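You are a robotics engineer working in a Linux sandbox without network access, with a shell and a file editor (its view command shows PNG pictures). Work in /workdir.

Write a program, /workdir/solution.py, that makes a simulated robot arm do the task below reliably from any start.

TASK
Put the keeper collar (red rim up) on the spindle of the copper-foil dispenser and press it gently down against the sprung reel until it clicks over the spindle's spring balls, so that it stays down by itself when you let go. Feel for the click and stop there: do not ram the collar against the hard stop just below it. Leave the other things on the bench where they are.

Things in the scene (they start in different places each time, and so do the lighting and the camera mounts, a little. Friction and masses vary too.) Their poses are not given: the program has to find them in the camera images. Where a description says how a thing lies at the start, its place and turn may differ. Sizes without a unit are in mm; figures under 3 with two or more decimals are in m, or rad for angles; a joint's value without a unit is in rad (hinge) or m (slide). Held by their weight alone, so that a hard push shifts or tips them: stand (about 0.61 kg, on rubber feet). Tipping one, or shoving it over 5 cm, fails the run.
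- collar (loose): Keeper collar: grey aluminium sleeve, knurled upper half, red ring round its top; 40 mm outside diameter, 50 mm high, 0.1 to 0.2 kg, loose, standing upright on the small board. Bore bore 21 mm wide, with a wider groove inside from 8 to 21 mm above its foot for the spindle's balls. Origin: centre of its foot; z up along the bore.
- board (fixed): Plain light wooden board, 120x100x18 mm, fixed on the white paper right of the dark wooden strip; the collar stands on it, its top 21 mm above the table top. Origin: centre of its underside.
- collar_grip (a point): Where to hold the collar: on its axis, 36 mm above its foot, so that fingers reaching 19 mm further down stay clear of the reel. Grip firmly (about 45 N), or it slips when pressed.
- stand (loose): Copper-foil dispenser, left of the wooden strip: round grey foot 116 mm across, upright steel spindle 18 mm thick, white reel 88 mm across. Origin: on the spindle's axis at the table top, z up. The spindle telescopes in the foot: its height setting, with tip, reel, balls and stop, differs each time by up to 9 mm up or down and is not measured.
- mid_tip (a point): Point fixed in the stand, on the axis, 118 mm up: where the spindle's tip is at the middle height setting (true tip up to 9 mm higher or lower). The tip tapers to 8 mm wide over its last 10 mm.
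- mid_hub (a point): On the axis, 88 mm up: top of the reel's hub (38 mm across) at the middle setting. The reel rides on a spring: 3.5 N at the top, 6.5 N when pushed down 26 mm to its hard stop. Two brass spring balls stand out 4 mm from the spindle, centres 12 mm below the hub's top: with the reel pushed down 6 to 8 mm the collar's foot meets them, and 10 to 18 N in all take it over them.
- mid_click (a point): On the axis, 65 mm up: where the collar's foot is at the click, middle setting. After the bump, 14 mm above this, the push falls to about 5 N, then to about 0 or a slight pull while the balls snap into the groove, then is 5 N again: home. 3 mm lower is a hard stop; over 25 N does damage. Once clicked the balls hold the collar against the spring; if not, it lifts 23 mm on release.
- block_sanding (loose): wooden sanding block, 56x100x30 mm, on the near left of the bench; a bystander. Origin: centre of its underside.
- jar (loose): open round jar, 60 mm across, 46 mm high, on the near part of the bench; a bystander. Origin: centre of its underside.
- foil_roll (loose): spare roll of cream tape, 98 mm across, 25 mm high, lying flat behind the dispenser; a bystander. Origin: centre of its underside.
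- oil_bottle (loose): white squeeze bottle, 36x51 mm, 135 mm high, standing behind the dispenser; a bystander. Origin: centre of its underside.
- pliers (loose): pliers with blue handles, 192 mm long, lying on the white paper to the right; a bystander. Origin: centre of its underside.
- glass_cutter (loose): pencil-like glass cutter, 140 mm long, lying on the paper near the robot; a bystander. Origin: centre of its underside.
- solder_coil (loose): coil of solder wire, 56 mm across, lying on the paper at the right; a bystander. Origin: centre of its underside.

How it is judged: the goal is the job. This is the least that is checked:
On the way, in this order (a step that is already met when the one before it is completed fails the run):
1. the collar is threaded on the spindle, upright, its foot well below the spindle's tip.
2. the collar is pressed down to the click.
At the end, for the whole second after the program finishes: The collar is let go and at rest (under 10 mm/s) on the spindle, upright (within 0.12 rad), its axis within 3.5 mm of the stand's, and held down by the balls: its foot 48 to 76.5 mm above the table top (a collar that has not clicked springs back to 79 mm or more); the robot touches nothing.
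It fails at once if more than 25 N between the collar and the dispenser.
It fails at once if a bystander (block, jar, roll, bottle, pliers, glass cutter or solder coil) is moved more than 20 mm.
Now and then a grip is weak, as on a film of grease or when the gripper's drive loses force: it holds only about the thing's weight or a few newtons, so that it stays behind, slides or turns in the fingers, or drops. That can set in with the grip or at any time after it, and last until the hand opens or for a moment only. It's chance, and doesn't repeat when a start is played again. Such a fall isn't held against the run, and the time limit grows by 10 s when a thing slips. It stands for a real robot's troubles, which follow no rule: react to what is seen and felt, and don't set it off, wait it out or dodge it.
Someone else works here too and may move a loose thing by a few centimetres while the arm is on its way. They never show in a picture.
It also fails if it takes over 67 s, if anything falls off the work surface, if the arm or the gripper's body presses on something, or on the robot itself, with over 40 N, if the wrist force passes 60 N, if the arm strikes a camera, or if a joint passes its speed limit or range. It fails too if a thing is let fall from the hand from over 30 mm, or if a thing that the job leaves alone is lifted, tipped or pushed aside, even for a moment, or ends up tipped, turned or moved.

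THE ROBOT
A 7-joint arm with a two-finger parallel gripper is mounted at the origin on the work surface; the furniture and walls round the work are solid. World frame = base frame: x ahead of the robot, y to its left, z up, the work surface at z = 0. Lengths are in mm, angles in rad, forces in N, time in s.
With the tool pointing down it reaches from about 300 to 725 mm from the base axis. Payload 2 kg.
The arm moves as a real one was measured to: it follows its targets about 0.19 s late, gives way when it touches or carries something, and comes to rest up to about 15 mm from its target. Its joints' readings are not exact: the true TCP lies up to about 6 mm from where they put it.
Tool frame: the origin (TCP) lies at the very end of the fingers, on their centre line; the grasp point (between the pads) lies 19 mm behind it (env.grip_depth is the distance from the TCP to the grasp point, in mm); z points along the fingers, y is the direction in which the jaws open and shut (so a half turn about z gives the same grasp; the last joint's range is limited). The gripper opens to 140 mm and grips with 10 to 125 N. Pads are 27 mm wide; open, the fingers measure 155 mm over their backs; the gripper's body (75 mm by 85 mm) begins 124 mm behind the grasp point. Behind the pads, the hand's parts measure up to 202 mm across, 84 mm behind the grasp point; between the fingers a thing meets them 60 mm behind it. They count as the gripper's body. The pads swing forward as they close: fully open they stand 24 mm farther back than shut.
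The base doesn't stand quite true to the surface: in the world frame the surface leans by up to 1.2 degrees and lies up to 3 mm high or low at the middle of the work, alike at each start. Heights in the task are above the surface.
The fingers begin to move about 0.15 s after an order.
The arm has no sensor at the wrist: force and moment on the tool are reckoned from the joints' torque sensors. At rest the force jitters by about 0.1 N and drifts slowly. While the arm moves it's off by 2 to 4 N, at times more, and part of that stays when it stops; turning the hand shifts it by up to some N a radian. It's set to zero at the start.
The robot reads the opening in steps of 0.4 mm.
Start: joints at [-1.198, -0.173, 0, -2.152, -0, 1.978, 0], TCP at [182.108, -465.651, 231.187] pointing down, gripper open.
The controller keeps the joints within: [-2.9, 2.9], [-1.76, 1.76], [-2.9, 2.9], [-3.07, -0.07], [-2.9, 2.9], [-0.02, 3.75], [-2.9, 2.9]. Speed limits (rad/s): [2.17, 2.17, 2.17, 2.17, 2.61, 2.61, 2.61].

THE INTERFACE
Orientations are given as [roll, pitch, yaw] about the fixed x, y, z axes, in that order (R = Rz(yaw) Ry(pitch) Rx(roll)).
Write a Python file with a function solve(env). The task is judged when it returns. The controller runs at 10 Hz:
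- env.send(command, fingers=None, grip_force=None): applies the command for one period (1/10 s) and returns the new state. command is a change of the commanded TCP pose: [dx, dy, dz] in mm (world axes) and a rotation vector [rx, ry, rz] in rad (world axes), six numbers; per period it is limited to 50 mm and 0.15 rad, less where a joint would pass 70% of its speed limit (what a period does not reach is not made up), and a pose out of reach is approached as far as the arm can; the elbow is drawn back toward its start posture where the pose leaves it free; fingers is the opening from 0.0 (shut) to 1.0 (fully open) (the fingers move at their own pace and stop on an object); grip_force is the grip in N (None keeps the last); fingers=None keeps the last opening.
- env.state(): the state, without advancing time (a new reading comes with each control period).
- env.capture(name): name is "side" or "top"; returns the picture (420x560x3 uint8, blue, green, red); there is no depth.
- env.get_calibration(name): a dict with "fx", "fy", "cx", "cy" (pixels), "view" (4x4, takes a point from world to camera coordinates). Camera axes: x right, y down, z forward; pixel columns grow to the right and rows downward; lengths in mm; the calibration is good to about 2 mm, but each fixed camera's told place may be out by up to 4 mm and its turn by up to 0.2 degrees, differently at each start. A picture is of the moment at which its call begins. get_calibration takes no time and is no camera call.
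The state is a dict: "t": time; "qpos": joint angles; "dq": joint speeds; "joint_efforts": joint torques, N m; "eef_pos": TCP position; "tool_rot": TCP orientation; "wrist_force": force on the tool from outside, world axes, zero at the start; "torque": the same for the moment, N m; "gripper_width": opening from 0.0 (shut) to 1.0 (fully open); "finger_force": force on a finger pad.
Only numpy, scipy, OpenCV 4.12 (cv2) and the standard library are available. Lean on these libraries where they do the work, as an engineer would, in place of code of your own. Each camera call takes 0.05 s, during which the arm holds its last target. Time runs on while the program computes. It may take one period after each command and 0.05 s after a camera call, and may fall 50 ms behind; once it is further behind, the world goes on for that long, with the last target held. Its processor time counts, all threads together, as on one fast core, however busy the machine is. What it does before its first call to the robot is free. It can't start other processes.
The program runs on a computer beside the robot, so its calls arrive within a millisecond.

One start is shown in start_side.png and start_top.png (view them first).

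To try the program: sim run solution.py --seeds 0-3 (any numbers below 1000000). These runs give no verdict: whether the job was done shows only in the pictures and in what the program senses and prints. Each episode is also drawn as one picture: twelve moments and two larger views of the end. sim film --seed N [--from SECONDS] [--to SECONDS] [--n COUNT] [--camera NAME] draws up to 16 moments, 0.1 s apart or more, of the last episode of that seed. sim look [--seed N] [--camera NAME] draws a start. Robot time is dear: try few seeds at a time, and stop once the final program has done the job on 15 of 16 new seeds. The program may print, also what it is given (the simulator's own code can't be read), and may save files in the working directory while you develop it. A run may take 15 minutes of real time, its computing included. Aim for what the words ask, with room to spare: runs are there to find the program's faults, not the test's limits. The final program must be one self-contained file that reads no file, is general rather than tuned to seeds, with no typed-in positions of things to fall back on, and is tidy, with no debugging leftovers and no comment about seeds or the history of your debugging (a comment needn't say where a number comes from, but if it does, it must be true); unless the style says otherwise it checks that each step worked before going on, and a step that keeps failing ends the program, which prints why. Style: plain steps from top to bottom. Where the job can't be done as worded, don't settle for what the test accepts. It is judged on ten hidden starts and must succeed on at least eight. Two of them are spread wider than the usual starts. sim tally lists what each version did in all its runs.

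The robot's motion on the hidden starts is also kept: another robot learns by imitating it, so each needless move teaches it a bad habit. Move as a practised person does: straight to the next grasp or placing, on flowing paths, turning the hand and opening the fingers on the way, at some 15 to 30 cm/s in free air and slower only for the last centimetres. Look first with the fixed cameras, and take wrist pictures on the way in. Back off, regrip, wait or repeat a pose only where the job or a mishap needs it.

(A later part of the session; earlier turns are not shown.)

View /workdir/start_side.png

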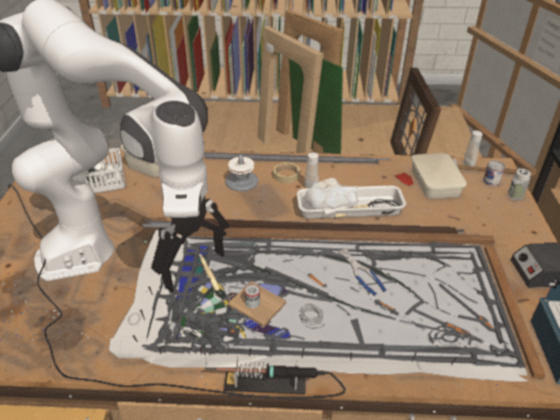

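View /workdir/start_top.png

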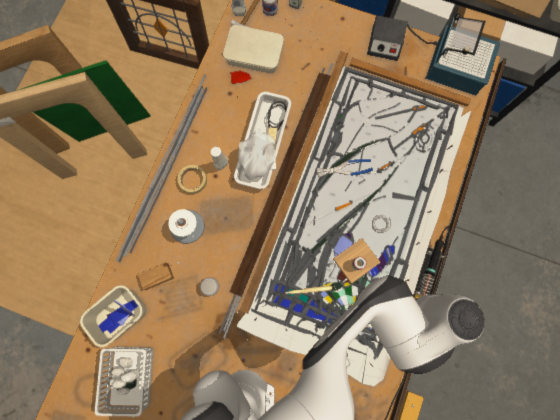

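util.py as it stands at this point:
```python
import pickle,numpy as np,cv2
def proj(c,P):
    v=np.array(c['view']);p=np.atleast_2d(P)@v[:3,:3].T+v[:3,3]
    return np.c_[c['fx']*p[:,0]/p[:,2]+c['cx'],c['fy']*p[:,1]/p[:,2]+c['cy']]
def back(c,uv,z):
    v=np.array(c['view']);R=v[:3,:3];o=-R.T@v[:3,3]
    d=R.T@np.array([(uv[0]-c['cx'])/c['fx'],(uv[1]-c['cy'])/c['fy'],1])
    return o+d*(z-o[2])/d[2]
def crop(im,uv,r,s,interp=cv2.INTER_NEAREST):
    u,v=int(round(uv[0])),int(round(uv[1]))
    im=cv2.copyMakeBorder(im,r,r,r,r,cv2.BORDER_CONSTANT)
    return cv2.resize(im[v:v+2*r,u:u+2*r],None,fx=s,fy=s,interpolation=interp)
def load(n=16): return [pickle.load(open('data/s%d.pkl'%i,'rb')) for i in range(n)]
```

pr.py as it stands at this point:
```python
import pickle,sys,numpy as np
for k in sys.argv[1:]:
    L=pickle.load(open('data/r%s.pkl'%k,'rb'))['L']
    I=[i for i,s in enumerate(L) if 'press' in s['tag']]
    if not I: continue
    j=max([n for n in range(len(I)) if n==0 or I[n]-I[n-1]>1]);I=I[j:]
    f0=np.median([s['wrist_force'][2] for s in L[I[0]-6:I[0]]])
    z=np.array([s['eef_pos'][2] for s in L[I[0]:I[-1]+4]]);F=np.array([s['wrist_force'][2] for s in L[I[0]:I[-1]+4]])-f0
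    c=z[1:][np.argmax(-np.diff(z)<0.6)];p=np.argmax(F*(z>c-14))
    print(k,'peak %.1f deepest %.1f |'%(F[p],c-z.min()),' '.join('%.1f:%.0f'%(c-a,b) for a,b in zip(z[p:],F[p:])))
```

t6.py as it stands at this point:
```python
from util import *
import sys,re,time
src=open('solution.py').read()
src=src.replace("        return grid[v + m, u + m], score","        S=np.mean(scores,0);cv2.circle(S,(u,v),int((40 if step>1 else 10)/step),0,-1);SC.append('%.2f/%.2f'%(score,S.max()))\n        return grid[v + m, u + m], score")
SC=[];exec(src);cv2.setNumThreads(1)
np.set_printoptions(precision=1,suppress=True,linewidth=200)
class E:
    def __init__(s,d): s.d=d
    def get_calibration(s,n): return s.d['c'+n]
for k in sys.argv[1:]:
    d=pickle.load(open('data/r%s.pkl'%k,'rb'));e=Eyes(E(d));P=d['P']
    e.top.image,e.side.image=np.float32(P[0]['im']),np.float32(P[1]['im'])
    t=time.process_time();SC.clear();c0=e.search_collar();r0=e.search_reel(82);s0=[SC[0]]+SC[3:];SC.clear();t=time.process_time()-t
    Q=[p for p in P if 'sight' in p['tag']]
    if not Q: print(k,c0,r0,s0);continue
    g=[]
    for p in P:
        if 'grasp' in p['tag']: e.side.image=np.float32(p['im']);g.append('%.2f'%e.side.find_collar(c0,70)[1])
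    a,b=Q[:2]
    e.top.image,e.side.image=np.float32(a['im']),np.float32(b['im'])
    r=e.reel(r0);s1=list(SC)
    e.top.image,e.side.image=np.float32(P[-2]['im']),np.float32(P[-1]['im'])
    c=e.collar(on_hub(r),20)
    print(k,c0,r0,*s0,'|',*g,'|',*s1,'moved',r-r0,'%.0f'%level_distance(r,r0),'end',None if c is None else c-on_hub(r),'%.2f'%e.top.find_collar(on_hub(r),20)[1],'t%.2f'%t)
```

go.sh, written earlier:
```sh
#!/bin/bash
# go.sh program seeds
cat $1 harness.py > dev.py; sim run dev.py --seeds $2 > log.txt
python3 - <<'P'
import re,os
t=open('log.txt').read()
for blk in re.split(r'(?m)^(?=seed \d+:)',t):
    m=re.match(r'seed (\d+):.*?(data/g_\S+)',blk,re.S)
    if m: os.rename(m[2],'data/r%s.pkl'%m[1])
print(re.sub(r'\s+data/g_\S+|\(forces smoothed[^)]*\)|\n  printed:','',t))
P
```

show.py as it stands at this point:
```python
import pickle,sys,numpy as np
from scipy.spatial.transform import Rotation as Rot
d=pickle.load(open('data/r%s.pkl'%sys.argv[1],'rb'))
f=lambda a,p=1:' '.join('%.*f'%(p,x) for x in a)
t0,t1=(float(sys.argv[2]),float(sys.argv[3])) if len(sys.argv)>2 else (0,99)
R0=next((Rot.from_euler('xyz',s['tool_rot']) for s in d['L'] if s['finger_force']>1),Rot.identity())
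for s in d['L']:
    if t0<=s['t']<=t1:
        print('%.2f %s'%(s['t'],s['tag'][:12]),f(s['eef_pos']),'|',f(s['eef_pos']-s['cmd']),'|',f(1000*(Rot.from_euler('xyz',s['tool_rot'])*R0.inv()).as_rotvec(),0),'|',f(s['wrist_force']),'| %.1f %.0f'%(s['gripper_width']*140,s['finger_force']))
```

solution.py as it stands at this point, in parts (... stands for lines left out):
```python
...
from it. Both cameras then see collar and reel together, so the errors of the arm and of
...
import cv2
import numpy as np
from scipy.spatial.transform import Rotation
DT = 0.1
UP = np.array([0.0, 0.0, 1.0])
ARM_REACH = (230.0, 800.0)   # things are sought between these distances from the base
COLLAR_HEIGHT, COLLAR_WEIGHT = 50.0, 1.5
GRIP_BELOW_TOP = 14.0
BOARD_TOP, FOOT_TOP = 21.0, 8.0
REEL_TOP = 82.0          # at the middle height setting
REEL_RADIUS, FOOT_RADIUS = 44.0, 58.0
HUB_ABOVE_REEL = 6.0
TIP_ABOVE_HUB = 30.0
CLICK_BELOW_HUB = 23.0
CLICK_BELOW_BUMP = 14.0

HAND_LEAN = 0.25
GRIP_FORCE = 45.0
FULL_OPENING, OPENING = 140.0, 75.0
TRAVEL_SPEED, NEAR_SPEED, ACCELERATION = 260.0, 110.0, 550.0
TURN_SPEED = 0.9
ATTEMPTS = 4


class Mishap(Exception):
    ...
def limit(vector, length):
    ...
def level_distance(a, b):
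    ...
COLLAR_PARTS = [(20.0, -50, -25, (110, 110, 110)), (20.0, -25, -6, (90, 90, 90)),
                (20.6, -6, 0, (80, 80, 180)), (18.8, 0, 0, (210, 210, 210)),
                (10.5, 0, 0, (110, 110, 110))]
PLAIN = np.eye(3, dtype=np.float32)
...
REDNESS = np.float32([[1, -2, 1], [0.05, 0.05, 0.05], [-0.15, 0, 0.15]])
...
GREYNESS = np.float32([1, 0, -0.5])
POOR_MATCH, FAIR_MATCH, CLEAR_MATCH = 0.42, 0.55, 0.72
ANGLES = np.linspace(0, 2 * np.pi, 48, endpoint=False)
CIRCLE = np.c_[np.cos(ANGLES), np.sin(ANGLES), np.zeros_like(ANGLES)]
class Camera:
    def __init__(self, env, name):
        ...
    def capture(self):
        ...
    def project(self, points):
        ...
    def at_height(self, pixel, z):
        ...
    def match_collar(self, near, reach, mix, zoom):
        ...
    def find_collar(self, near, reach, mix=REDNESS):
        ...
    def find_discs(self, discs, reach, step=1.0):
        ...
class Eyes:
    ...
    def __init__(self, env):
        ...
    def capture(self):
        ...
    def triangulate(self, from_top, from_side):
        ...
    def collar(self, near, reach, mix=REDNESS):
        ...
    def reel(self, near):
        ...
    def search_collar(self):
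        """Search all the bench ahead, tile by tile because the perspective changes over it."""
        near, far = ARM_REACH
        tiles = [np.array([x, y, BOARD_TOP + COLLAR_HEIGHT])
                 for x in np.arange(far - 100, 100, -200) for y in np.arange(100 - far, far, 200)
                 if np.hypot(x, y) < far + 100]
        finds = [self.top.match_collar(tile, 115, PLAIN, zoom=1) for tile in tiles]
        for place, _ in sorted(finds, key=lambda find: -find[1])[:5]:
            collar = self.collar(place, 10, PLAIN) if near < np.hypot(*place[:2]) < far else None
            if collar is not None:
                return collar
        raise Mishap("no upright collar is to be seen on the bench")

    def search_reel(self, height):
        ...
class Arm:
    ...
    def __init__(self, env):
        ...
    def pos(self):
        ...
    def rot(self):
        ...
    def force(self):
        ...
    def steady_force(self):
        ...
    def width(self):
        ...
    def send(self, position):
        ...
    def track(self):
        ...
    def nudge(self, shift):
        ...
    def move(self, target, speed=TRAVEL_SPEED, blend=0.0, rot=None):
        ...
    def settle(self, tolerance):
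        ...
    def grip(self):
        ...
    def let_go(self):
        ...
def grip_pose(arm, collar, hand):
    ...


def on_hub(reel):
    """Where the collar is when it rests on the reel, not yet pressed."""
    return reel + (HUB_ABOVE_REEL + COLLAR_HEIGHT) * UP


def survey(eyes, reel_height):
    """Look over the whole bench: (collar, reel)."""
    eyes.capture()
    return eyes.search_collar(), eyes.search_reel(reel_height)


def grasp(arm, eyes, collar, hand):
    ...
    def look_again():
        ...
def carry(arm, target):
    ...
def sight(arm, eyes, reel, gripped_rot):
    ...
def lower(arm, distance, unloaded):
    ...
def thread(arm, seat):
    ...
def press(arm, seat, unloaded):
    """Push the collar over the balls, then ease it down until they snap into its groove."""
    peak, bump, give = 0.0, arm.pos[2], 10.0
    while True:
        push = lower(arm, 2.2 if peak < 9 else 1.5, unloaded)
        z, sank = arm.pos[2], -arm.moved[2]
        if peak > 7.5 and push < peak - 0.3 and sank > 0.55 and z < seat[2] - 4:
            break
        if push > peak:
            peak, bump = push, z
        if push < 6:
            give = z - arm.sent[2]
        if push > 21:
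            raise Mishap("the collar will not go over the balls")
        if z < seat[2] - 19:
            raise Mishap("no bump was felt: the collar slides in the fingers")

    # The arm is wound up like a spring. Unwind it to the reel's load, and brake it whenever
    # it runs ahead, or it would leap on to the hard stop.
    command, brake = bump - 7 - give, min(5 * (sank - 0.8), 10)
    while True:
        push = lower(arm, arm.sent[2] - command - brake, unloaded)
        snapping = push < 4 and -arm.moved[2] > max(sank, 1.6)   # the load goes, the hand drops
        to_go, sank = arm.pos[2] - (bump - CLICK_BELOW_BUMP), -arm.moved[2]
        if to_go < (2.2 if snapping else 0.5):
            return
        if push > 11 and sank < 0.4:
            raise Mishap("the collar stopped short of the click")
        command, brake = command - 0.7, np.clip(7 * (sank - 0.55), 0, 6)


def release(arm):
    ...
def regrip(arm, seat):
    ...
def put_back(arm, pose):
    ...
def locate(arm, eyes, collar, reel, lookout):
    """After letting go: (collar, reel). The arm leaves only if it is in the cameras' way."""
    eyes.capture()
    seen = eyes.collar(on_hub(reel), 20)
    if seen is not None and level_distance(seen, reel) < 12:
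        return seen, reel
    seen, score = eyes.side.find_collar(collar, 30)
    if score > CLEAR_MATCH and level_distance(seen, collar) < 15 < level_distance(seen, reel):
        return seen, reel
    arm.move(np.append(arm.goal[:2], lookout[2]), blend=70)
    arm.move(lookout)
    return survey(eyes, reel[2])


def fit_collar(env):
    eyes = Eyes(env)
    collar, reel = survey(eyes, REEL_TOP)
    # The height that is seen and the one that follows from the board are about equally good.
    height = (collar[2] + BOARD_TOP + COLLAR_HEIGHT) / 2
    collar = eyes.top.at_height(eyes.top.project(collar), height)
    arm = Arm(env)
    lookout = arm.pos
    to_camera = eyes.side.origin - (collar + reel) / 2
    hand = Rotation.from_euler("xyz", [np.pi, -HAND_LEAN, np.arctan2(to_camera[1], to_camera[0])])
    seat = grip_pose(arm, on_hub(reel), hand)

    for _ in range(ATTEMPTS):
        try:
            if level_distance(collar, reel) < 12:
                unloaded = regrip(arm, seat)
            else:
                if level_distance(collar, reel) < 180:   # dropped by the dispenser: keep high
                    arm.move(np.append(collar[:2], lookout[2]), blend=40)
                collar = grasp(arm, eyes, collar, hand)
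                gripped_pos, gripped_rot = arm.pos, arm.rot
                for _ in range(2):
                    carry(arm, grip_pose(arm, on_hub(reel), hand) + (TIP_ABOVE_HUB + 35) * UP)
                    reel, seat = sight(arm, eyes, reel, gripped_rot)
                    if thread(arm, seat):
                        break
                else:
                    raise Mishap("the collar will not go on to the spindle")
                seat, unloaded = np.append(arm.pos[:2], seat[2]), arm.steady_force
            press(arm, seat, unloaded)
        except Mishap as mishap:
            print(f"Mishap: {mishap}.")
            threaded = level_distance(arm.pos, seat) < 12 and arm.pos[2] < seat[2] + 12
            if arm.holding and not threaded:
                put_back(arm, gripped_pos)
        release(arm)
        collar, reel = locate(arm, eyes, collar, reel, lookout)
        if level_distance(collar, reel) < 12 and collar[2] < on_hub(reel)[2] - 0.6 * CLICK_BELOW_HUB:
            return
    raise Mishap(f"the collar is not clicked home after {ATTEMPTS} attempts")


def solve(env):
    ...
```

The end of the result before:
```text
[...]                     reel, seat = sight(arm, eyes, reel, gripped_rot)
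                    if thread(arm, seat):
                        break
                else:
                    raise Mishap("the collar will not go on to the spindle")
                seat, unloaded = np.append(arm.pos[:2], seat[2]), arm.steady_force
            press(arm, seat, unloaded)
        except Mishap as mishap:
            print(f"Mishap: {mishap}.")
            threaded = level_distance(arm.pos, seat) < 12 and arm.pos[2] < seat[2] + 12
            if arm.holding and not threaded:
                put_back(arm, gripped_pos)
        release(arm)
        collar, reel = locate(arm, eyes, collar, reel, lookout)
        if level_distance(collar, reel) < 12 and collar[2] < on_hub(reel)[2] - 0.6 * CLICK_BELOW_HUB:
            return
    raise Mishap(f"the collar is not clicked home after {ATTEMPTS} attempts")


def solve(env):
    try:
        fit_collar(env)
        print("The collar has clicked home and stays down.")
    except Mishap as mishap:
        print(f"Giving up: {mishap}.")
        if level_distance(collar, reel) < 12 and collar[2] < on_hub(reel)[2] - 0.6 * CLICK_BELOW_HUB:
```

```bash
cd /workdir; python3 - <<'E'
s=open('solution.py').read()
def rep(a,b):
    global s
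    assert s.count(a)==1,a
    s=s.replace(a,b)
rep("        if push > peak:\n","        if push > peak and sank < 0.8:\n")
rep("    peak, bump, give = 0.0, arm.pos[2], 10.0\n","""    # Lean on the balls until the push falls from its peak and the collar starts to move.
    # give is how far the arm stays behind its command under the reel's spring alone.
    peak, bump, give = 0.0, arm.pos[2], 10.0
""")
rep("""        if level_distance(collar, reel) < 12 and collar[2] < on_hub(reel)[2] - 0.6 * CLICK_BELOW_HUB:
""","""        if on_spindle(collar, reel) and collar[2] < on_hub(reel)[2] - 0.6 * CLICK_BELOW_HUB:
""")
rep("            if level_distance(collar, reel) < 12:\n","            if on_spindle(collar, reel):\n")
rep("seen is not None and level_distance(seen, reel) < 12:","seen is not None and on_spindle(seen, reel):")
rep("level_distance(seen, collar) < 15 < level_distance(seen, reel):","level_distance(seen, collar) < 15 and not on_spindle(collar, reel):")
rep("def survey(","def on_spindle(collar, reel):\n    return level_distance(collar, reel) < 12\n\n\ndef survey(")
open('solution.py','w').write(s)
import pickle,numpy as np
out=[]
for k in list(range(100,116)):
    L=pickle.load(open('data/r%s.pkl'%k,'rb'))['L'];I=[i for i,x in enumerate(L) if 'press' in x['tag']]
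    f0=np.median([x['wrist_force'][2] for x in L[I[0]-6:I[0]]]);r=[]
    for lim in (99,.8):
        peak=0
        for i in I:
            p=L[i]['wrist_force'][2]-f0;sk=L[i-1]['eef_pos'][2]-L[i]['eef_pos'][2]
            if peak>7.5 and p<peak-.3 and sk>.55: break
            if p>peak and sk<lim: peak=p
        r.append((i,peak))
    out.append(r[0]==r[1])
print(out)
E
(cat solution.py inject.py; echo "MODES={8:('carry',4,7),11:('carry',5,8),14:('carry',2,4)}") > inj.py; ./go.sh inj.py 8,11,14 | grep -v drawn
```

```text
[True, True, True, True, True, True, True, True, True, True, True, True, True, True, True, True]
seed 8: ran (19.52 s, 0.22 s of it while the program computed)
  peaks : {'wrist_N': 14.25, 'joint_speed': 0.63}; upsets: ['stand was moved 16 mm at 10.7 s']
    inject ('carry', 4, 7)
    Mishap: the collar slipped out of the fingers.
    The collar has clicked home and stays down.
seed 11: ran (23.47 s, 0.47 s of it while the program computed)
  peaks : {'wrist_N': 14.04, 'joint_speed': 0.62}
    inject ('carry', 5, 8)
    Mishap: the collar slipped out of the fingers.
    The collar has clicked home and stays down.
seed 14: ran (13.84 s, 0.24 s of it while the program computed)
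  peaks : {'wrist_N': 13.7, 'joint_speed': 0.61}
    inject ('carry', 2, 4)
    The collar has clicked home and stays down.
3 run
```

```bash
cd /workdir; sim run solution.py --seeds 200-215 > final.txt; sed 's/(forces smoothed[^)]*)//' final.txt | grep -vE 'drawn|printed'; python3 - <<'E'
import re,cv2,numpy as np
T=[]
for s,f in re.findall(r'seed (\d+) drawn, picture: (\S+)',open('final.txt').read()):
    im=cv2.resize(cv2.imread(f)[780:930,780:980],None,fx=2.2,fy=2.2,interpolation=cv2.INTER_CUBIC);cv2.putText(im,s,(4,20),0,0.7,(0,255,0),2);T.append(im)
print(len(T));T+=[T[0]*0]*(-len(T)%4)
cv2.imwrite('z.png',np.vstack([np.hstack(T[i:i+4]) for i in range(0,len(T),4)]))
E
grep drawn final.txt | head -3
```

View /workdir/z.png

```text
seed 200: ran (15.35 s, 0.25 s of it while the program computed)
  peaks : {'wrist_N': 14.34, 'joint_speed': 0.62}
    The collar has clicked home and stays down.
seed 201: ran (15.02 s, 0.23 s of it while the program computed)
  peaks : {'wrist_N': 14.32, 'joint_speed': 0.63}
    The collar has clicked home and stays down.
seed 202: ran (14.83 s, 0.23 s of it while the program computed)
  peaks : {'wrist_N': 13.19, 'joint_speed': 0.63}
    The collar has clicked home and stays down.
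seed 203: ran (14.65 s, 0.25 s of it while the program computed)
  peaks : {'wrist_N': 14.22, 'joint_speed': 0.64}; upsets: ['stand was moved 23 mm at 6.1 s']
    The collar has clicked home and stays down.
seed 204: ran (1.62 s, 0.23 s of it while the program computed)
  peaks : {'wrist_N': 0.04, 'joint_speed': 0.0}
    Giving up: no upright collar is to be seen on the bench.
seed 205: ran (15.62 s, 0.23 s of it while the program computed)
  peaks : {'wrist_N': 13.94, 'joint_speed': 0.6}; upsets: ['stand was moved 21 mm at 6.1 s']
    The collar has clicked home and stays down.
seed 206: ran (14.44 s, 0.24 s of it while the program computed)
  peaks : {'wrist_N': 14.65, 'joint_speed': 0.62}; upsets: ['stand was moved 22 mm at 6.0 s']
    The collar has clicked home and stays down.
seed 207: ran (15.03 s, 0.23 s of it while the program computed)
  peaks : {'wrist_N': 15.55, 'joint_speed': 0.61}; upsets: ['stand was moved 16 mm at 5.6 s']
    The collar has clicked home and stays down.
seed 208: ran (14.53 s, 0.23 s of it while the program computed)
  peaks : {'wrist_N': 14.4, 'joint_speed': 0.63}
    The collar has clicked home and stays down.
seed 209: ran (14.83 s, 0.23 s of it while the program computed)
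  peaks : {'wrist_N': 13.05, 'joint_speed': 0.63}
    The collar has clicked home and stays down.
seed 210: ran (14.04 s, 0.24 s of it while the program computed)
  peaks : {'wrist_N': 13.0, 'joint_speed': 0.62}; upsets: ['stand was moved 23 mm at 5.6 s']
    The collar has clicked home and stays down.
seed 211: ran (14.93 s, 0.23 s of it while the program computed)
  peaks : {'wrist_N': 13.47, 'joint_speed': 0.6}; upsets: ['stand was moved 22 mm at 6.0 s']
    The collar has clicked home and stays down.
seed 212: ran (13.82 s, 0.23 s of it while the program computed)
  peaks : {'wrist_N': 12.61, 'joint_speed': 0.63}
    The collar has clicked home and stays down.
seed 213: ran (14.74 s, 0.24 s of it while the program computed)
  peaks : {'wrist_N': 14.08, 'joint_speed': 0.62}
    The collar has clicked home and stays down.
seed 214: ran (14.12 s, 0.22 s of it while the program computed)
  peaks : {'wrist_N': 13.31, 'joint_speed': 0.64}; upsets: ['stand was moved 24 mm at 5.1 s']
    The collar has clicked home and stays down.
seed 215: ran (14.62 s, 0.22 s of it while the program computed)
  peaks : {'wrist_N': 14.83, 'joint_speed': 0.63}; upsets: ['stand was moved 25 mm at 5.3 s']
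    The collar has clicked home and stays down.
16 run
15
seed 200 drawn, picture: /workdir/pics/film_81_200.png
seed 201 drawn, picture: /workdir/pics/film_81_201.png
seed 202 drawn, picture: /workdir/pics/film_81_202.png
```

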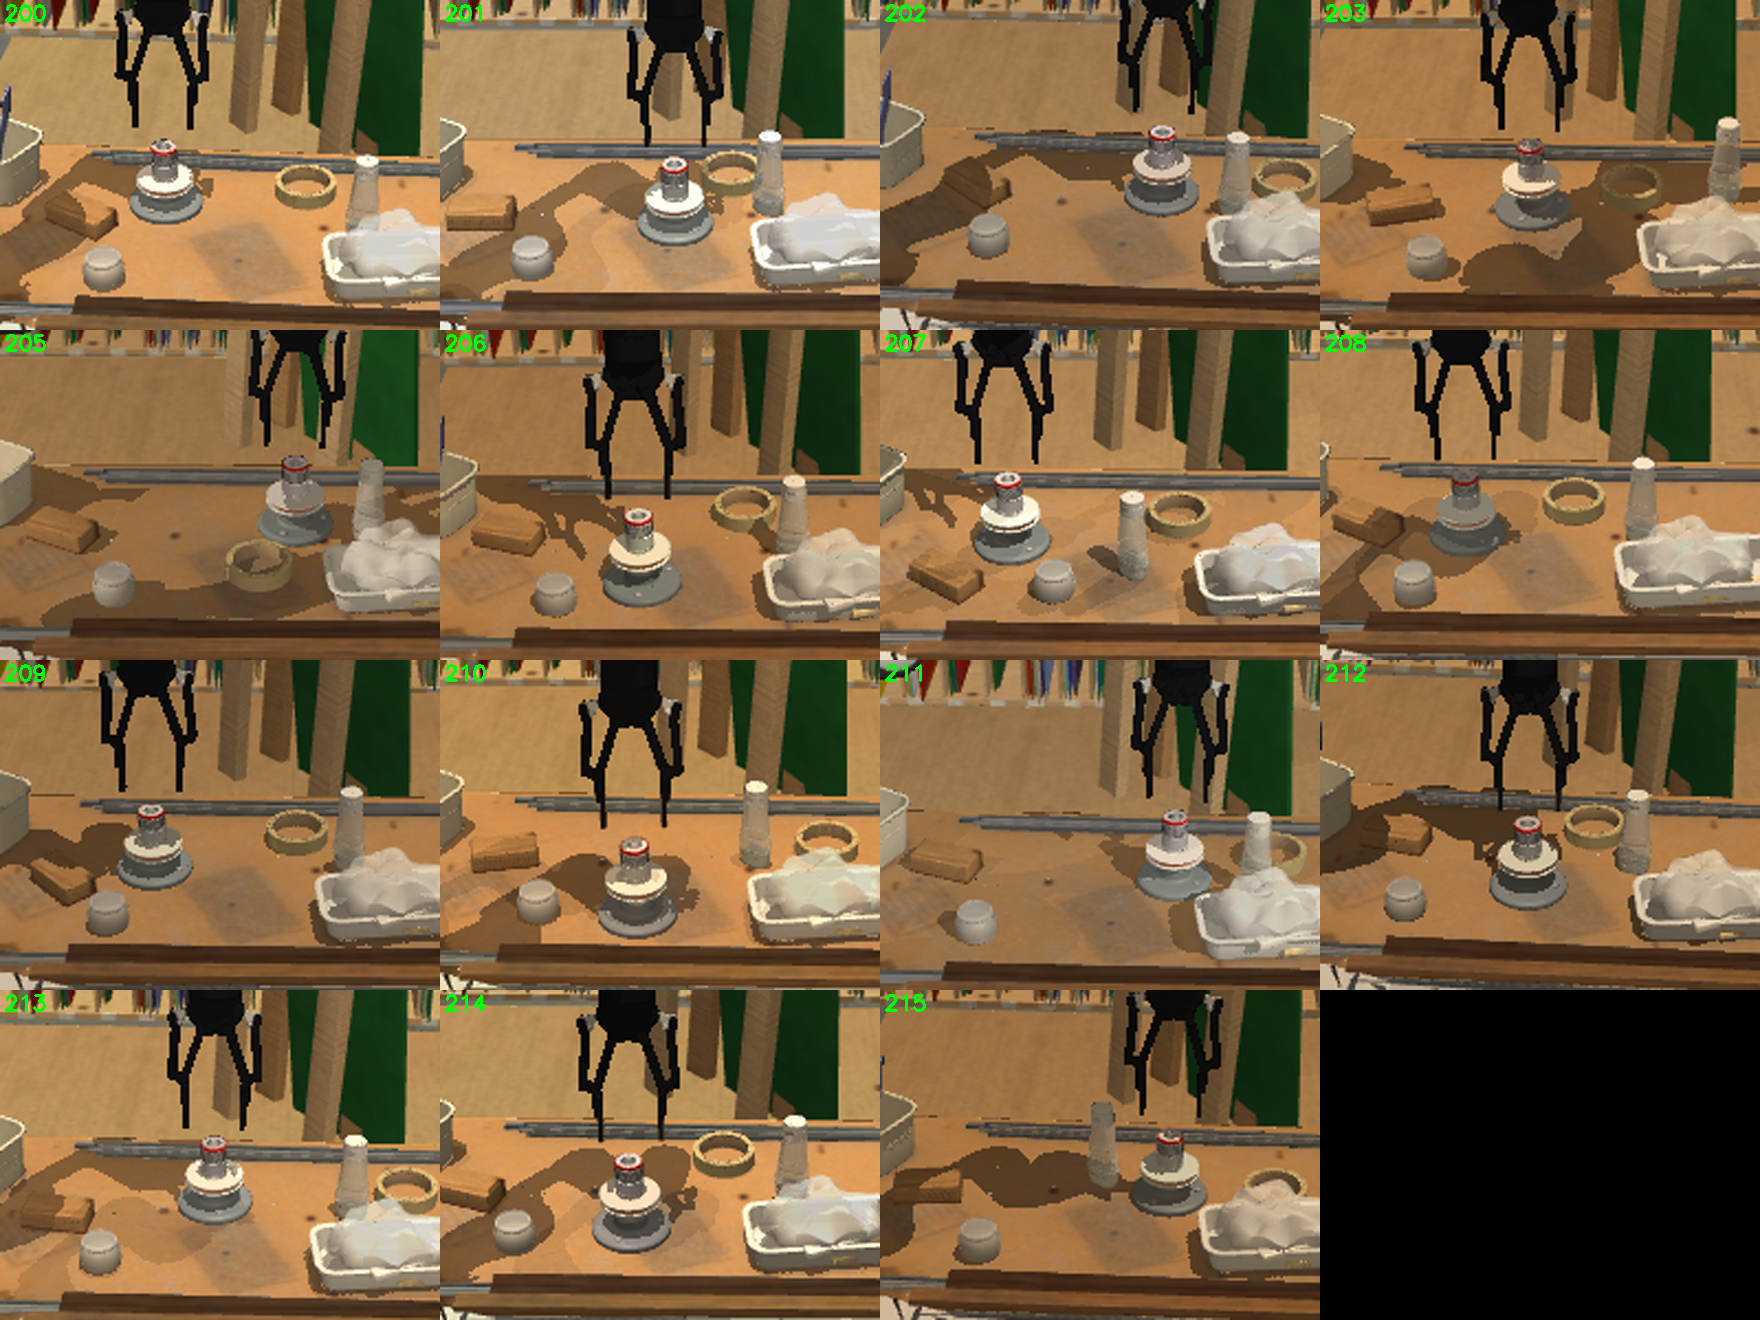

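```bash
cd /workdir; cp solution.py v4.py; ./go.sh solution.py 204; cat > t7.py <<'E'
from util import *
from solution import *
np.set_printoptions(precision=1,suppress=True,linewidth=200)
class E:
    def __init__(s,d): s.d=d
    def get_calibration(s,n): return s.d['c'+n]
d=pickle.load(open('data/r204.pkl','rb'));e=Eyes(E(d));P=d['P']
e.top.image,e.side.image=np.float32(P[0]['im']),np.float32(P[1]['im'])
tiles=[np.array([x,y,71.]) for x in (700,500,300) for y in range(-700,800,200) if np.hypot(x,y)<900]
for cam,mix in((e.top,PLAIN),(e.top,REDNESS),(e.side,REDNESS)):
    print([(p,round(s,2)) for p,s in sorted([cam.match_collar(t,115,mix,1) for t in tiles],key=lambda f:-f[1])[:5]])
cv2.imwrite('z.png',np.hstack([cv2.resize(P[0]['im'][190:340,270:440],None,fx=5,fy=5,interpolation=cv2.INTER_CUBIC),cv2.resize(P[1]['im'][200:350,150:330],None,fx=5,fy=5,interpolation=cv2.INTER_CUBIC)]))
E
python3 t7.py
```

View /workdir/z.png

```text
seed 204: ran (1.63 s, 0.23 s of it while the program computed)
  peaks : {'wrist_N': 0.04, 'joint_speed': 0.0}
    Giving up: no upright collar is to be seen on the bench.
1 run

[(array([ 260. , -563.3,   71. ]), 0.64), (array([ 710.4, -163. ,   71. ]), 0.63), (array([ 562.9, -708.4,   71. ]), 0.61), (array([ 658.5, -511.2,   71. ]), 0.61), (array([206.4, 611. ,  71. ]), 0.61)]
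[(array([ 448.1, -289.4,   71. ]), 0.77), (array([ 263.5, -231. ,   71. ]), 0.63), (array([ 287.4, -196.6,   71. ]), 0.58), (array([ 627.7, -466.8,   71. ]), 0.42), (array([ 457.7, -481.8,   71. ]), 0.4)]
[(array([ 443.9, -283.2,   71. ]), 0.9), (array([ 440.5, -279.7,   71. ]), 0.66), (array([298.7, 328.5,  71. ]), 0.66), (array([299.2, 331. ,  71. ]), 0.62), (array([299. , 334.1,  71. ]), 0.58)]
```

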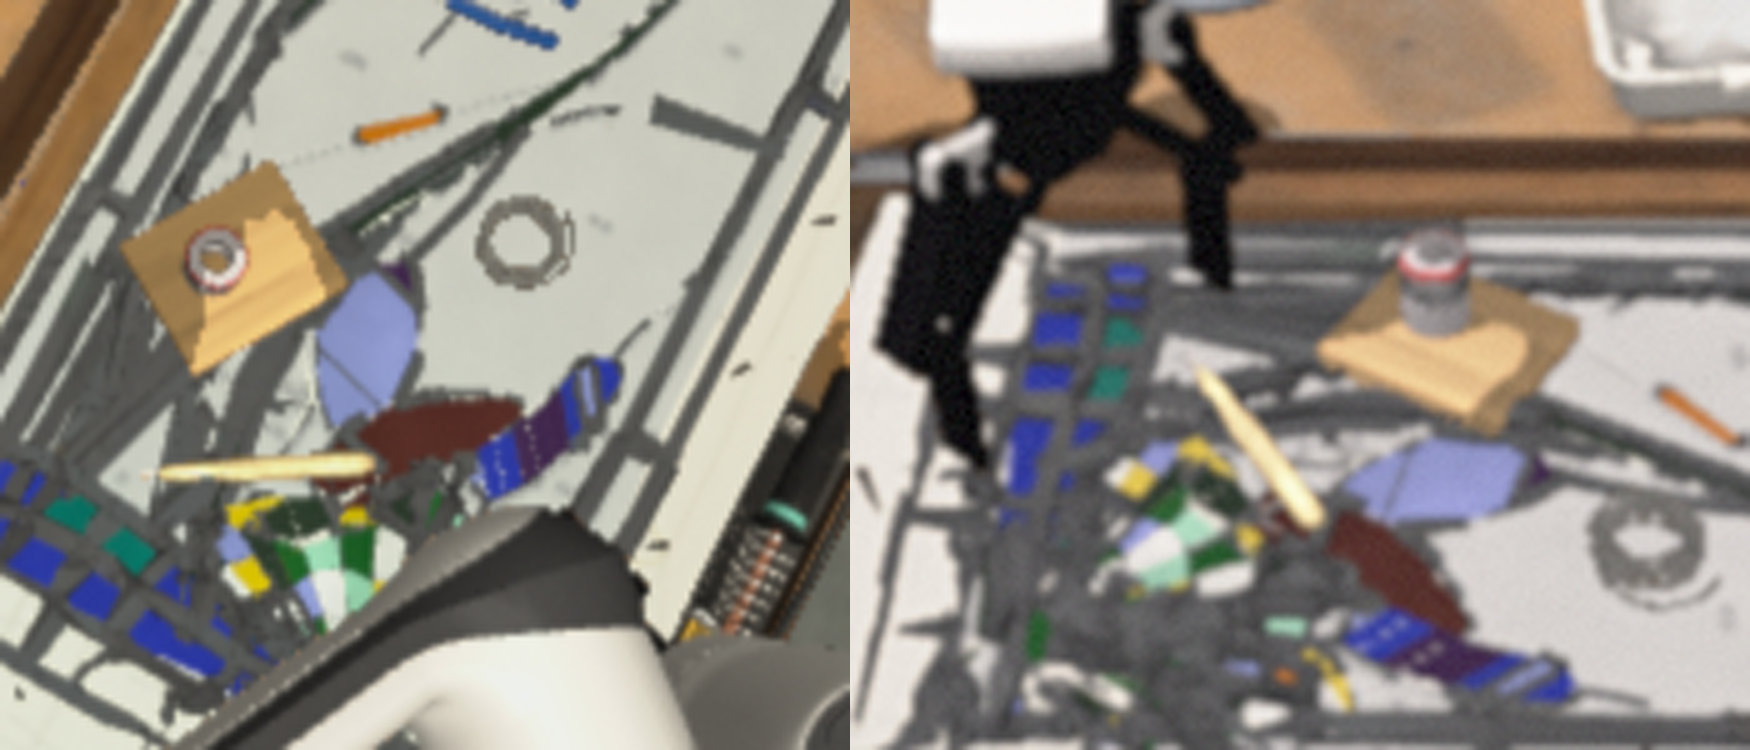

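```bash
cd /workdir; python3 - <<'E'
s=open('solution.py').read()
def rep(a,b):
    global s
    assert s.count(a)==1,a
    s=s.replace(a,b)
i=s.index("        finds = [self.top.match_collar(tile");j=s.index('        raise Mishap("no upright collar')
s=s[:i]+'''        for camera, mix in ((self.top, PLAIN), (self.side, REDNESS), (self.top, REDNESS)):
            finds = [camera.match_collar(tile, 115, mix, zoom=1) for tile in tiles]
            finds = [find for find in finds if near < np.hypot(*find[0][:2]) < far]
            for place, _ in sorted(finds, key=lambda find: -find[1])[:3]:
                collar = self.collar(place, 30, mix)
                if collar is not None:
                    return collar
'''+s[j:]
rep("HAND_LEAN = 0.25\n","CARRY_HEIGHT = 170.0     # of the collar's foot: clear of the spindle's tip and the oil bottle\nHAND_LEAN = 0.25\n")
rep("""                    carry(arm, grip_pose(arm, on_hub(reel), hand) + (TIP_ABOVE_HUB + 35) * UP)
""","""                    above = np.append(reel[:2], CARRY_HEIGHT + COLLAR_HEIGHT)
                    carry(arm, grip_pose(arm, above, hand))
""")
open('solution.py','w').write(s)
E
cat > t8.py <<'E'
from util import *
from solution import *
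import glob,v4
np.set_printoptions(precision=1,suppress=True,linewidth=200)
class E:
    def __init__(s,d): s.d=d
    def get_calibration(s,n): return s.d['c'+n]
def tr(f):
    try: return f()
    except Exception as x: return None
n=0
for f in sorted(glob.glob('data/r*.pkl')):
    d=pickle.load(open(f,'rb'));e=Eyes(E(d));o=v4.Eyes(E(d));P=d['P'];n+=1
    for x in(e,o): x.top.image,x.side.image=np.float32(P[0]['im']),np.float32(P[1]['im'])
    c,c0=tr(e.search_collar),tr(o.search_collar)
    for cam,dz in((e.top,0),(e.side,25)): cv2.circle(cam.image,tuple(np.round(cam.project(c-dz*UP)).astype(int).tolist()),13,(90,160,220),-1);cam.image+=np.random.randn(420,560,3).astype('f')
    dec=tr(e.search_collar)
    if c0 is None or np.abs(c-c0).max()>1.5 or dec is not None: print(f,c,c0,'decoy',dec)
print(n,'starts')
E
python3 t8.py; ./go.sh solution.py 204,207 | grep -v drawn; python3 pr.py 204 207; python3 t6.py 204 207; python3 show.py 207 3.5 10 | cut -d' ' -f1-5 | paste - - -
```

```text
data/r204.pkl [ 447.4 -288.7   76.8] None decoy None
33 starts
seed 204: ran (15.08 s, 0.48 s of it while the program computed)
  peaks : {'wrist_N': 15.13, 'joint_speed': 0.64}
    The collar has clicked home and stays down.
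seed 207: ran (15.11 s, 0.21 s of it while the program computed)
  peaks : {'wrist_N': 14.53, 'joint_speed': 0.61}; upsets: ['stand was moved 16 mm at 5.8 s']
    The collar has clicked home and stays down.
2 run

204 peak 16.6 deepest 24.7 | 9.0:17 9.4:16 10.8:13 15.4:7 18.9:4 19.1:4 19.0:4 19.1:5 19.4:5 20.2:5 22.4:2 24.7:6 24.4:2 24.3:1
207 peak 15.3 deepest 24.4 | 9.5:15 10.3:14 12.9:7 16.5:4 17.1:3 17.1:3 17.5:5 18.5:5 20.0:3 22.4:1 24.4:4 24.3:-0 24.3:1
204 [ 447.4 -288.7   76.8] [494.7 129.   77.9] 0.62/0.36 0.71/0.28 0.63/0.32 | 0.91 0.92 | 0.55/0.29 0.56/0.33 moved [0. 0. 0.] 0 end [  1.9   0.1 -24.2] 0.70 t0.61
207 [ 449.4 -445.7   78.5] [458.6 138.3  84.8] 0.63/0.30 0.70/0.29 0.38/0.30 | 0.92 0.90 | 0.57/0.30 0.66/0.38 moved [16.9 -0.1  0.5] 17 end [  0.    2.8 -23.1] 0.80 t0.23
3.51 carry/move 448.6 -454.3 45.6	3.61 carry/move 448.6 -454.7 45.9	3.71 carry/move 450.2 -456.1 47.7
3.81 carry/move 453.1 -458.4 54.3	3.91 carry/move 454.8 -460.3 68.4	4.01 carry/move 456.0 -461.6 90.0
4.11 carry/move 456.7 -461.2 115.1	4.21 carry/move 456.8 -457.0 138.5	4.31 carry/move 457.0 -448.5 157.5
4.41 carry/move 458.9 -436.3 172.1	4.51 carry/move 461.1 -419.4 181.3	4.61 carry/move 463.1 -397.8 185.4
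4.71 carry/move 464.7 -372.0 186.1	4.81 carry/move 465.8 -343.9 185.2	4.91 carry/move 466.1 -315.3 184.4
5.01 carry/move 465.8 -287.3 184.2	5.11 carry/move 465.0 -259.9 184.5	5.21 carry/move 464.1 -233.1 185.1
5.31 carry/move 463.3 -206.4 185.6	5.41 carry/move 462.4 -179.9 186.1	5.51 carry/move 461.6 -153.6 186.4
5.61 carry/move 460.8 -127.3 186.6	5.71 carry/move 460.0 -101.3 186.8	5.81 carry/move 459.3 -75.3 186.9
5.91 carry/move 458.4 -49.4 186.8	6.01 carry/move 456.7 -23.9 185.9	6.11 carry/move 454.0 1.1 185.2
6.21 carry/move 451.4 25.5 186.0	6.31 carry/move 449.8 49.1 187.8	6.41 carry/move 449.2 70.5 189.4
6.51 carry/move 449.4 88.6 190.0	6.61 carry/move 450.0 103.3 189.9	6.71 carry/move 451.0 115.0 189.1
6.81 carry/move 452.2 124.3 188.1	6.91 carry/settle 453.6 130.6 187.1	7.01 carry/settle 455.0 133.5 186.3
7.11 carry/settle 456.4 134.2 186.0	7.31 thread/track 458.0 134.2 186.2	7.41 thread/track 458.9 134.3 185.4
7.51 thread/track 460.7 134.1 182.8	7.61 thread/track 463.2 132.9 178.5	7.71 thread/track 466.4 131.7 173.3
7.81 thread/track 469.6 131.1 167.9	7.91 thread/track 472.1 131.1 163.1	8.01 thread/track 474.2 131.4 159.3
8.11 thread/track 475.9 131.9 156.4	8.21 thread/track 477.3 132.2 154.2	8.31 thread/track 478.5 132.3 152.6
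8.41 thread/track 479.4 132.3 150.8	8.51 thread/track 480.3 132.3 148.7	8.61 thread/track 481.2 132.4 146.1
8.71 thread/track 481.9 132.5 143.4	8.81 thread/track 482.6 132.7 140.8	8.91 thread/track 483.1 132.9 138.3
9.01 thread/track 483.1 132.9 135.6	9.11 thread/lower 482.5 132.7 133.0	9.21 thread/lower 481.8 132.6 130.5
9.31 thread/lower 481.2 133.5 128.4	9.41 thread/lower 480.9 134.0 125.9	9.51 thread/lower 480.8 133.8 122.6
9.61 thread/lower 480.7 133.9 119.1	9.71 thread/lower 480.7 133.8 115.8	9.81 press/lower 480.7 133.9 112.6
9.91 press/lower 480.7 133.9 109.8
```

```bash
cd /workdir; sim run solution.py --seeds 300-315 > final.txt; sed 's/(forces smoothed[^)]*)//' final.txt | grep -vE 'drawn|printed'; python3 - <<'E'
import re,cv2,numpy as np
T=[]
for s,f in re.findall(r'seed (\d+) drawn, picture: (\S+)',open('final.txt').read()):
    im=cv2.resize(cv2.imread(f)[780:930,780:980],None,fx=2.2,fy=2.2,interpolation=cv2.INTER_CUBIC);cv2.putText(im,s,(4,20),0,0.7,(0,255,0),2);T.append(im)
print(len(T));T+=[T[0]*0]*(-len(T)%4)
cv2.imwrite('z.png',np.vstack([np.hstack(T[i:i+4]) for i in range(0,len(T),4)]))
E
sim tally | tail -30; awk 'length>100' solution.py; grep -n 'print\|open(' solution.py
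```

View /workdir/z.png

```text
seed 300: ran (14.33 s, 0.23 s of it while the program computed)
  peaks : {'wrist_N': 15.3, 'joint_speed': 0.65}; upsets: ['stand was moved 15 mm at 5.5 s']
    The collar has clicked home and stays down.
seed 301: ran (14.45 s, 0.25 s of it while the program computed)
  peaks : {'wrist_N': 13.45, 'joint_speed': 0.62}; upsets: ['stand was moved 23 mm at 5.6 s']
    The collar has clicked home and stays down.
seed 302: ran (15.43 s, 0.23 s of it while the program computed)
  peaks : {'wrist_N': 13.2, 'joint_speed': 0.64}; upsets: ['stand was moved 35 mm at 5.6 s']
    The collar has clicked home and stays down.
seed 303: ran (15.32 s, 0.23 s of it while the program computed)
  peaks : {'wrist_N': 14.01, 'joint_speed': 0.6}
    The collar has clicked home and stays down.
seed 304: ran (15.01 s, 0.21 s of it while the program computed)
  peaks : {'wrist_N': 14.0, 'joint_speed': 0.65}
    The collar has clicked home and stays down.
seed 305: ran (14.66 s, 0.26 s of it while the program computed)
  peaks : {'wrist_N': 13.68, 'joint_speed': 0.59}; upsets: ['stand was moved 32 mm at 5.4 s']
    The collar has clicked home and stays down.
seed 306: ran (15.24 s, 0.24 s of it while the program computed)
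  peaks : {'wrist_N': 13.67, 'joint_speed': 0.62}; upsets: ['stand was moved 31 mm at 5.7 s']
    The collar has clicked home and stays down.
seed 307: ran (14.82 s, 0.23 s of it while the program computed)
  peaks : {'wrist_N': 14.04, 'joint_speed': 0.64}
    The collar has clicked home and stays down.
seed 308: ran (15.41 s, 0.21 s of it while the program computed)
  peaks : {'wrist_N': 15.46, 'joint_speed': 0.6}; upsets: ['stand was moved 21 mm at 5.6 s']
    The collar has clicked home and stays down.
seed 309: ran (15.12 s, 0.23 s of it while the program computed)
  peaks : {'wrist_N': 13.94, 'joint_speed': 0.61}
    The collar has clicked home and stays down.
seed 310: ran (14.72 s, 0.22 s of it while the program computed)
  peaks : {'wrist_N': 12.9, 'joint_speed': 0.64}
    The collar has clicked home and stays down.
seed 311: ran (15.02 s, 0.22 s of it while the program computed)
  peaks : {'wrist_N': 13.8, 'joint_speed': 0.62}
    The collar has clicked home and stays down.
seed 312: ran (15.13 s, 0.23 s of it while the program computed)
  peaks : {'wrist_N': 13.26, 'joint_speed': 0.61}; upsets: ['stand was moved 31 mm at 6.1 s']
    The collar has clicked home and stays down.
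seed 313: ran (14.93 s, 0.23 s of it while the program computed)
  peaks : {'wrist_N': 13.15, 'joint_speed': 0.63}; upsets: ['stand was moved 16 mm at 5.7 s']
    The collar has clicked home and stays down.
seed 314: ran (14.72 s, 0.22 s of it while the program computed)
  peaks : {'wrist_N': 14.54, 'joint_speed': 0.63}; upsets: ['stand was moved 18 mm at 5.3 s']
    The collar has clicked home and stays down.
seed 315: ran (15.14 s, 0.24 s of it while the program computed)
  peaks : {'wrist_N': 13.76, 'joint_speed': 0.62}
    The collar has clicked home and stays down.
16 run
16
versions 1-2: 18 runs
version 3, p1.py: 1 runs, on seeds 0; peak wrist force 39 N, highest fall 17 mm, largest shift of a thing to be left alone 0 mm
version 4, dev.py: 3 runs, on seeds 0-2; peak wrist force 19 N, highest fall 0 mm, largest shift of a thing to be left alone 0 mm
version 5, dev.py: 4 runs, on seeds 2-5; peak wrist force 15 N, highest fall 0 mm, largest shift of a thing to be left alone 0 mm
version 6, dev.py: 10 runs, on seeds 6-15; peak wrist force 15 N, highest fall 0 mm, largest shift of a thing to be left alone 0 mm
version 7, dev.py: 7 runs, on seeds 0-1,4-7,10; peak wrist force 15 N, highest fall 108 mm, largest shift of a thing to be left alone 4 mm
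version 8, dev.py: 16 runs, on seeds 100-115; peak wrist force 16 N, highest fall 0 mm, largest shift of a thing to be left alone 0 mm
version 9, dev.py: 3 runs, on seeds 103,105,109; peak wrist force 16 N, highest fall 0 mm, largest shift of a thing to be left alone 0 mm
version 10, dev.py: 3 runs, on seeds 8,11,14; peak wrist force 14 N, highest fall 27 mm, largest shift of a thing to be left alone 0 mm
version 11, solution.py: 16 runs, on seeds 200-215; peak wrist force 16 N, highest fall 0 mm, largest shift of a thing to be left alone 0 mm
version 12, dev.py: 1 runs, on seeds 204; peak wrist force 0 N, highest fall 0 mm, largest shift of a thing to be left alone 0 mm
version 13, dev.py: 2 runs, on seeds 204,207; peak wrist force 15 N, highest fall 0 mm, largest shift of a thing to be left alone 0 mm
version 14, solution.py as it stands: 16 runs, on seeds 300-315; peak wrist force 16 N, highest fall 0 mm, largest shift of a thing to be left alone 0 mm
522:            print(f"Mishap: {mishap}.")
536:        print("The collar has clicked home and stays down.")
538:        print(f"Giving up: {mishap}.")
```

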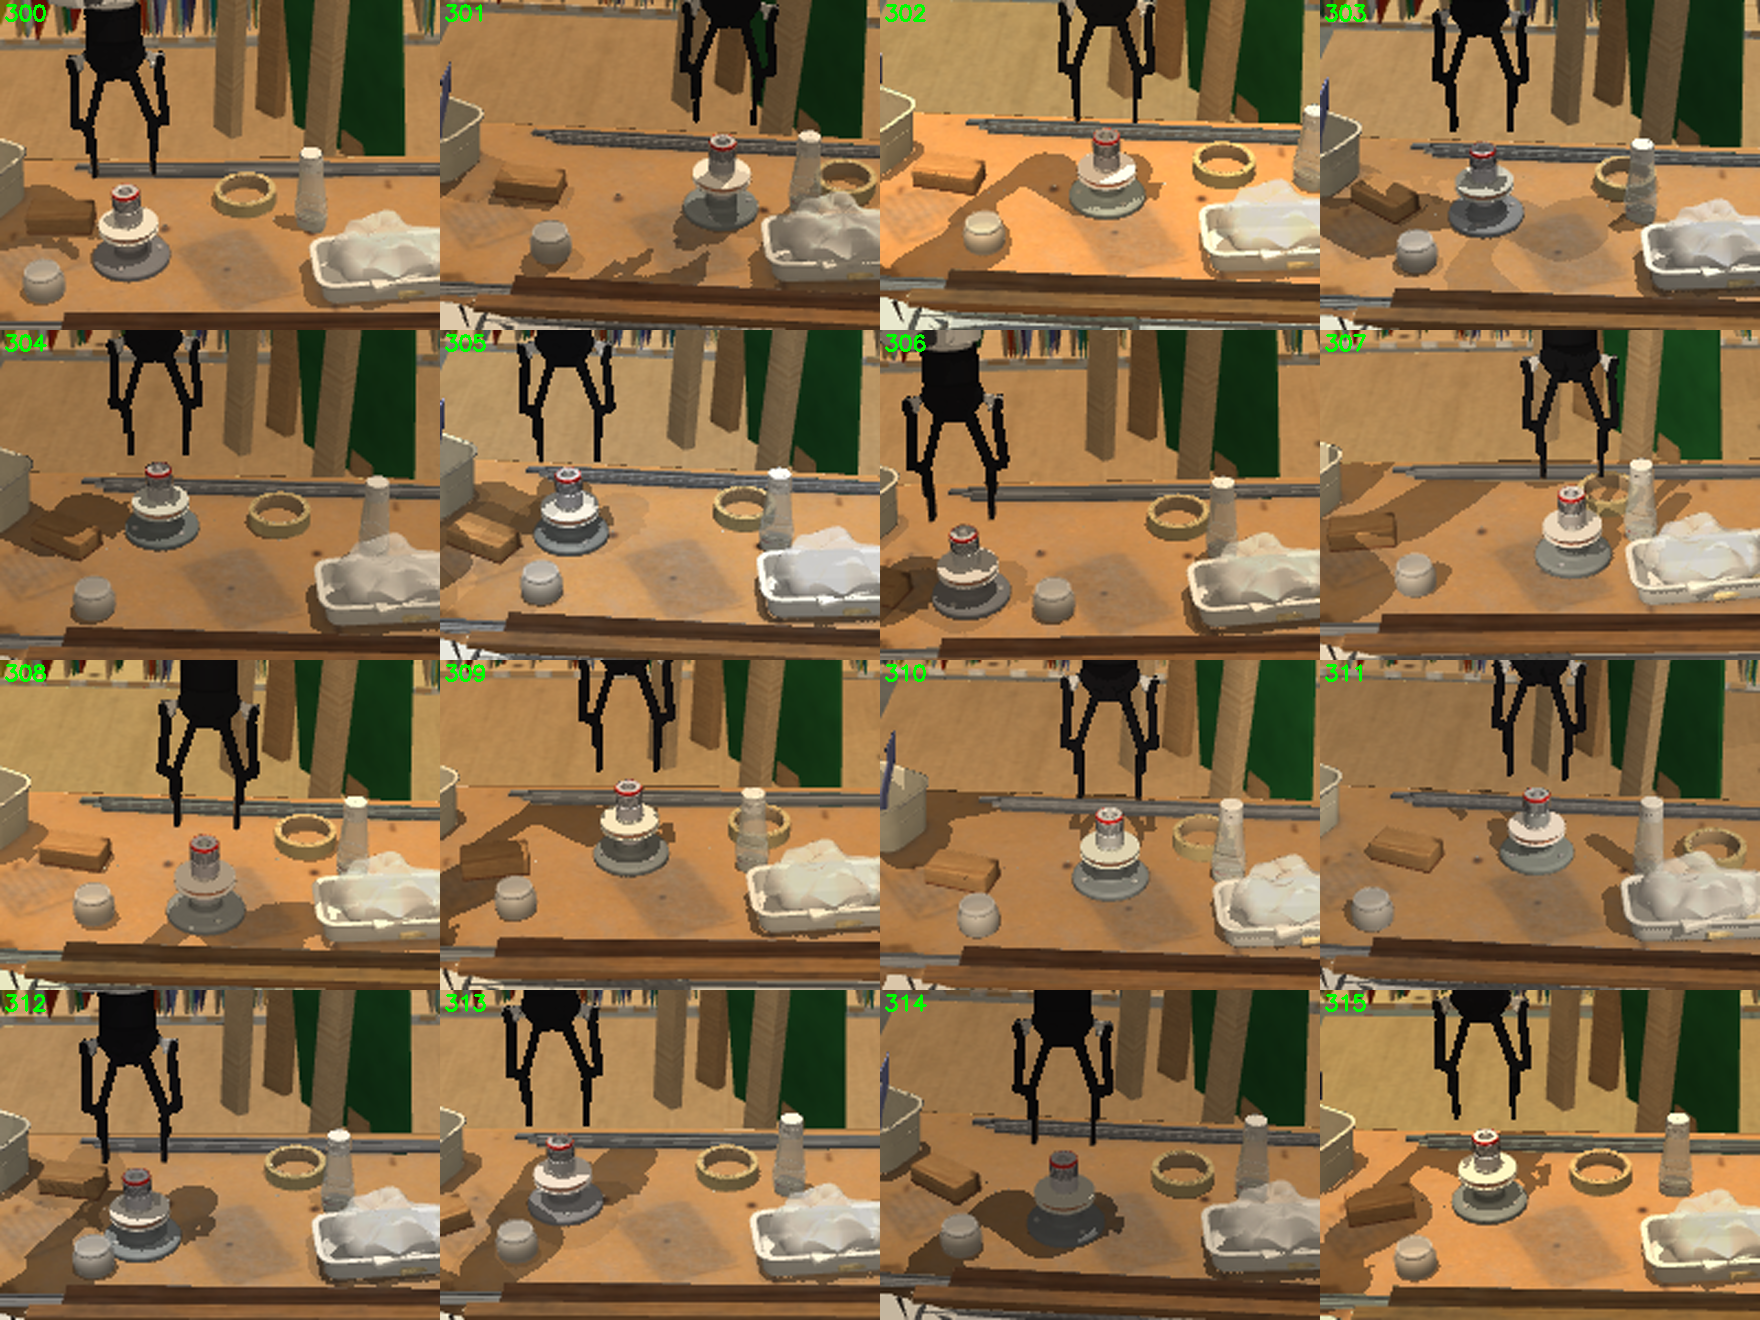

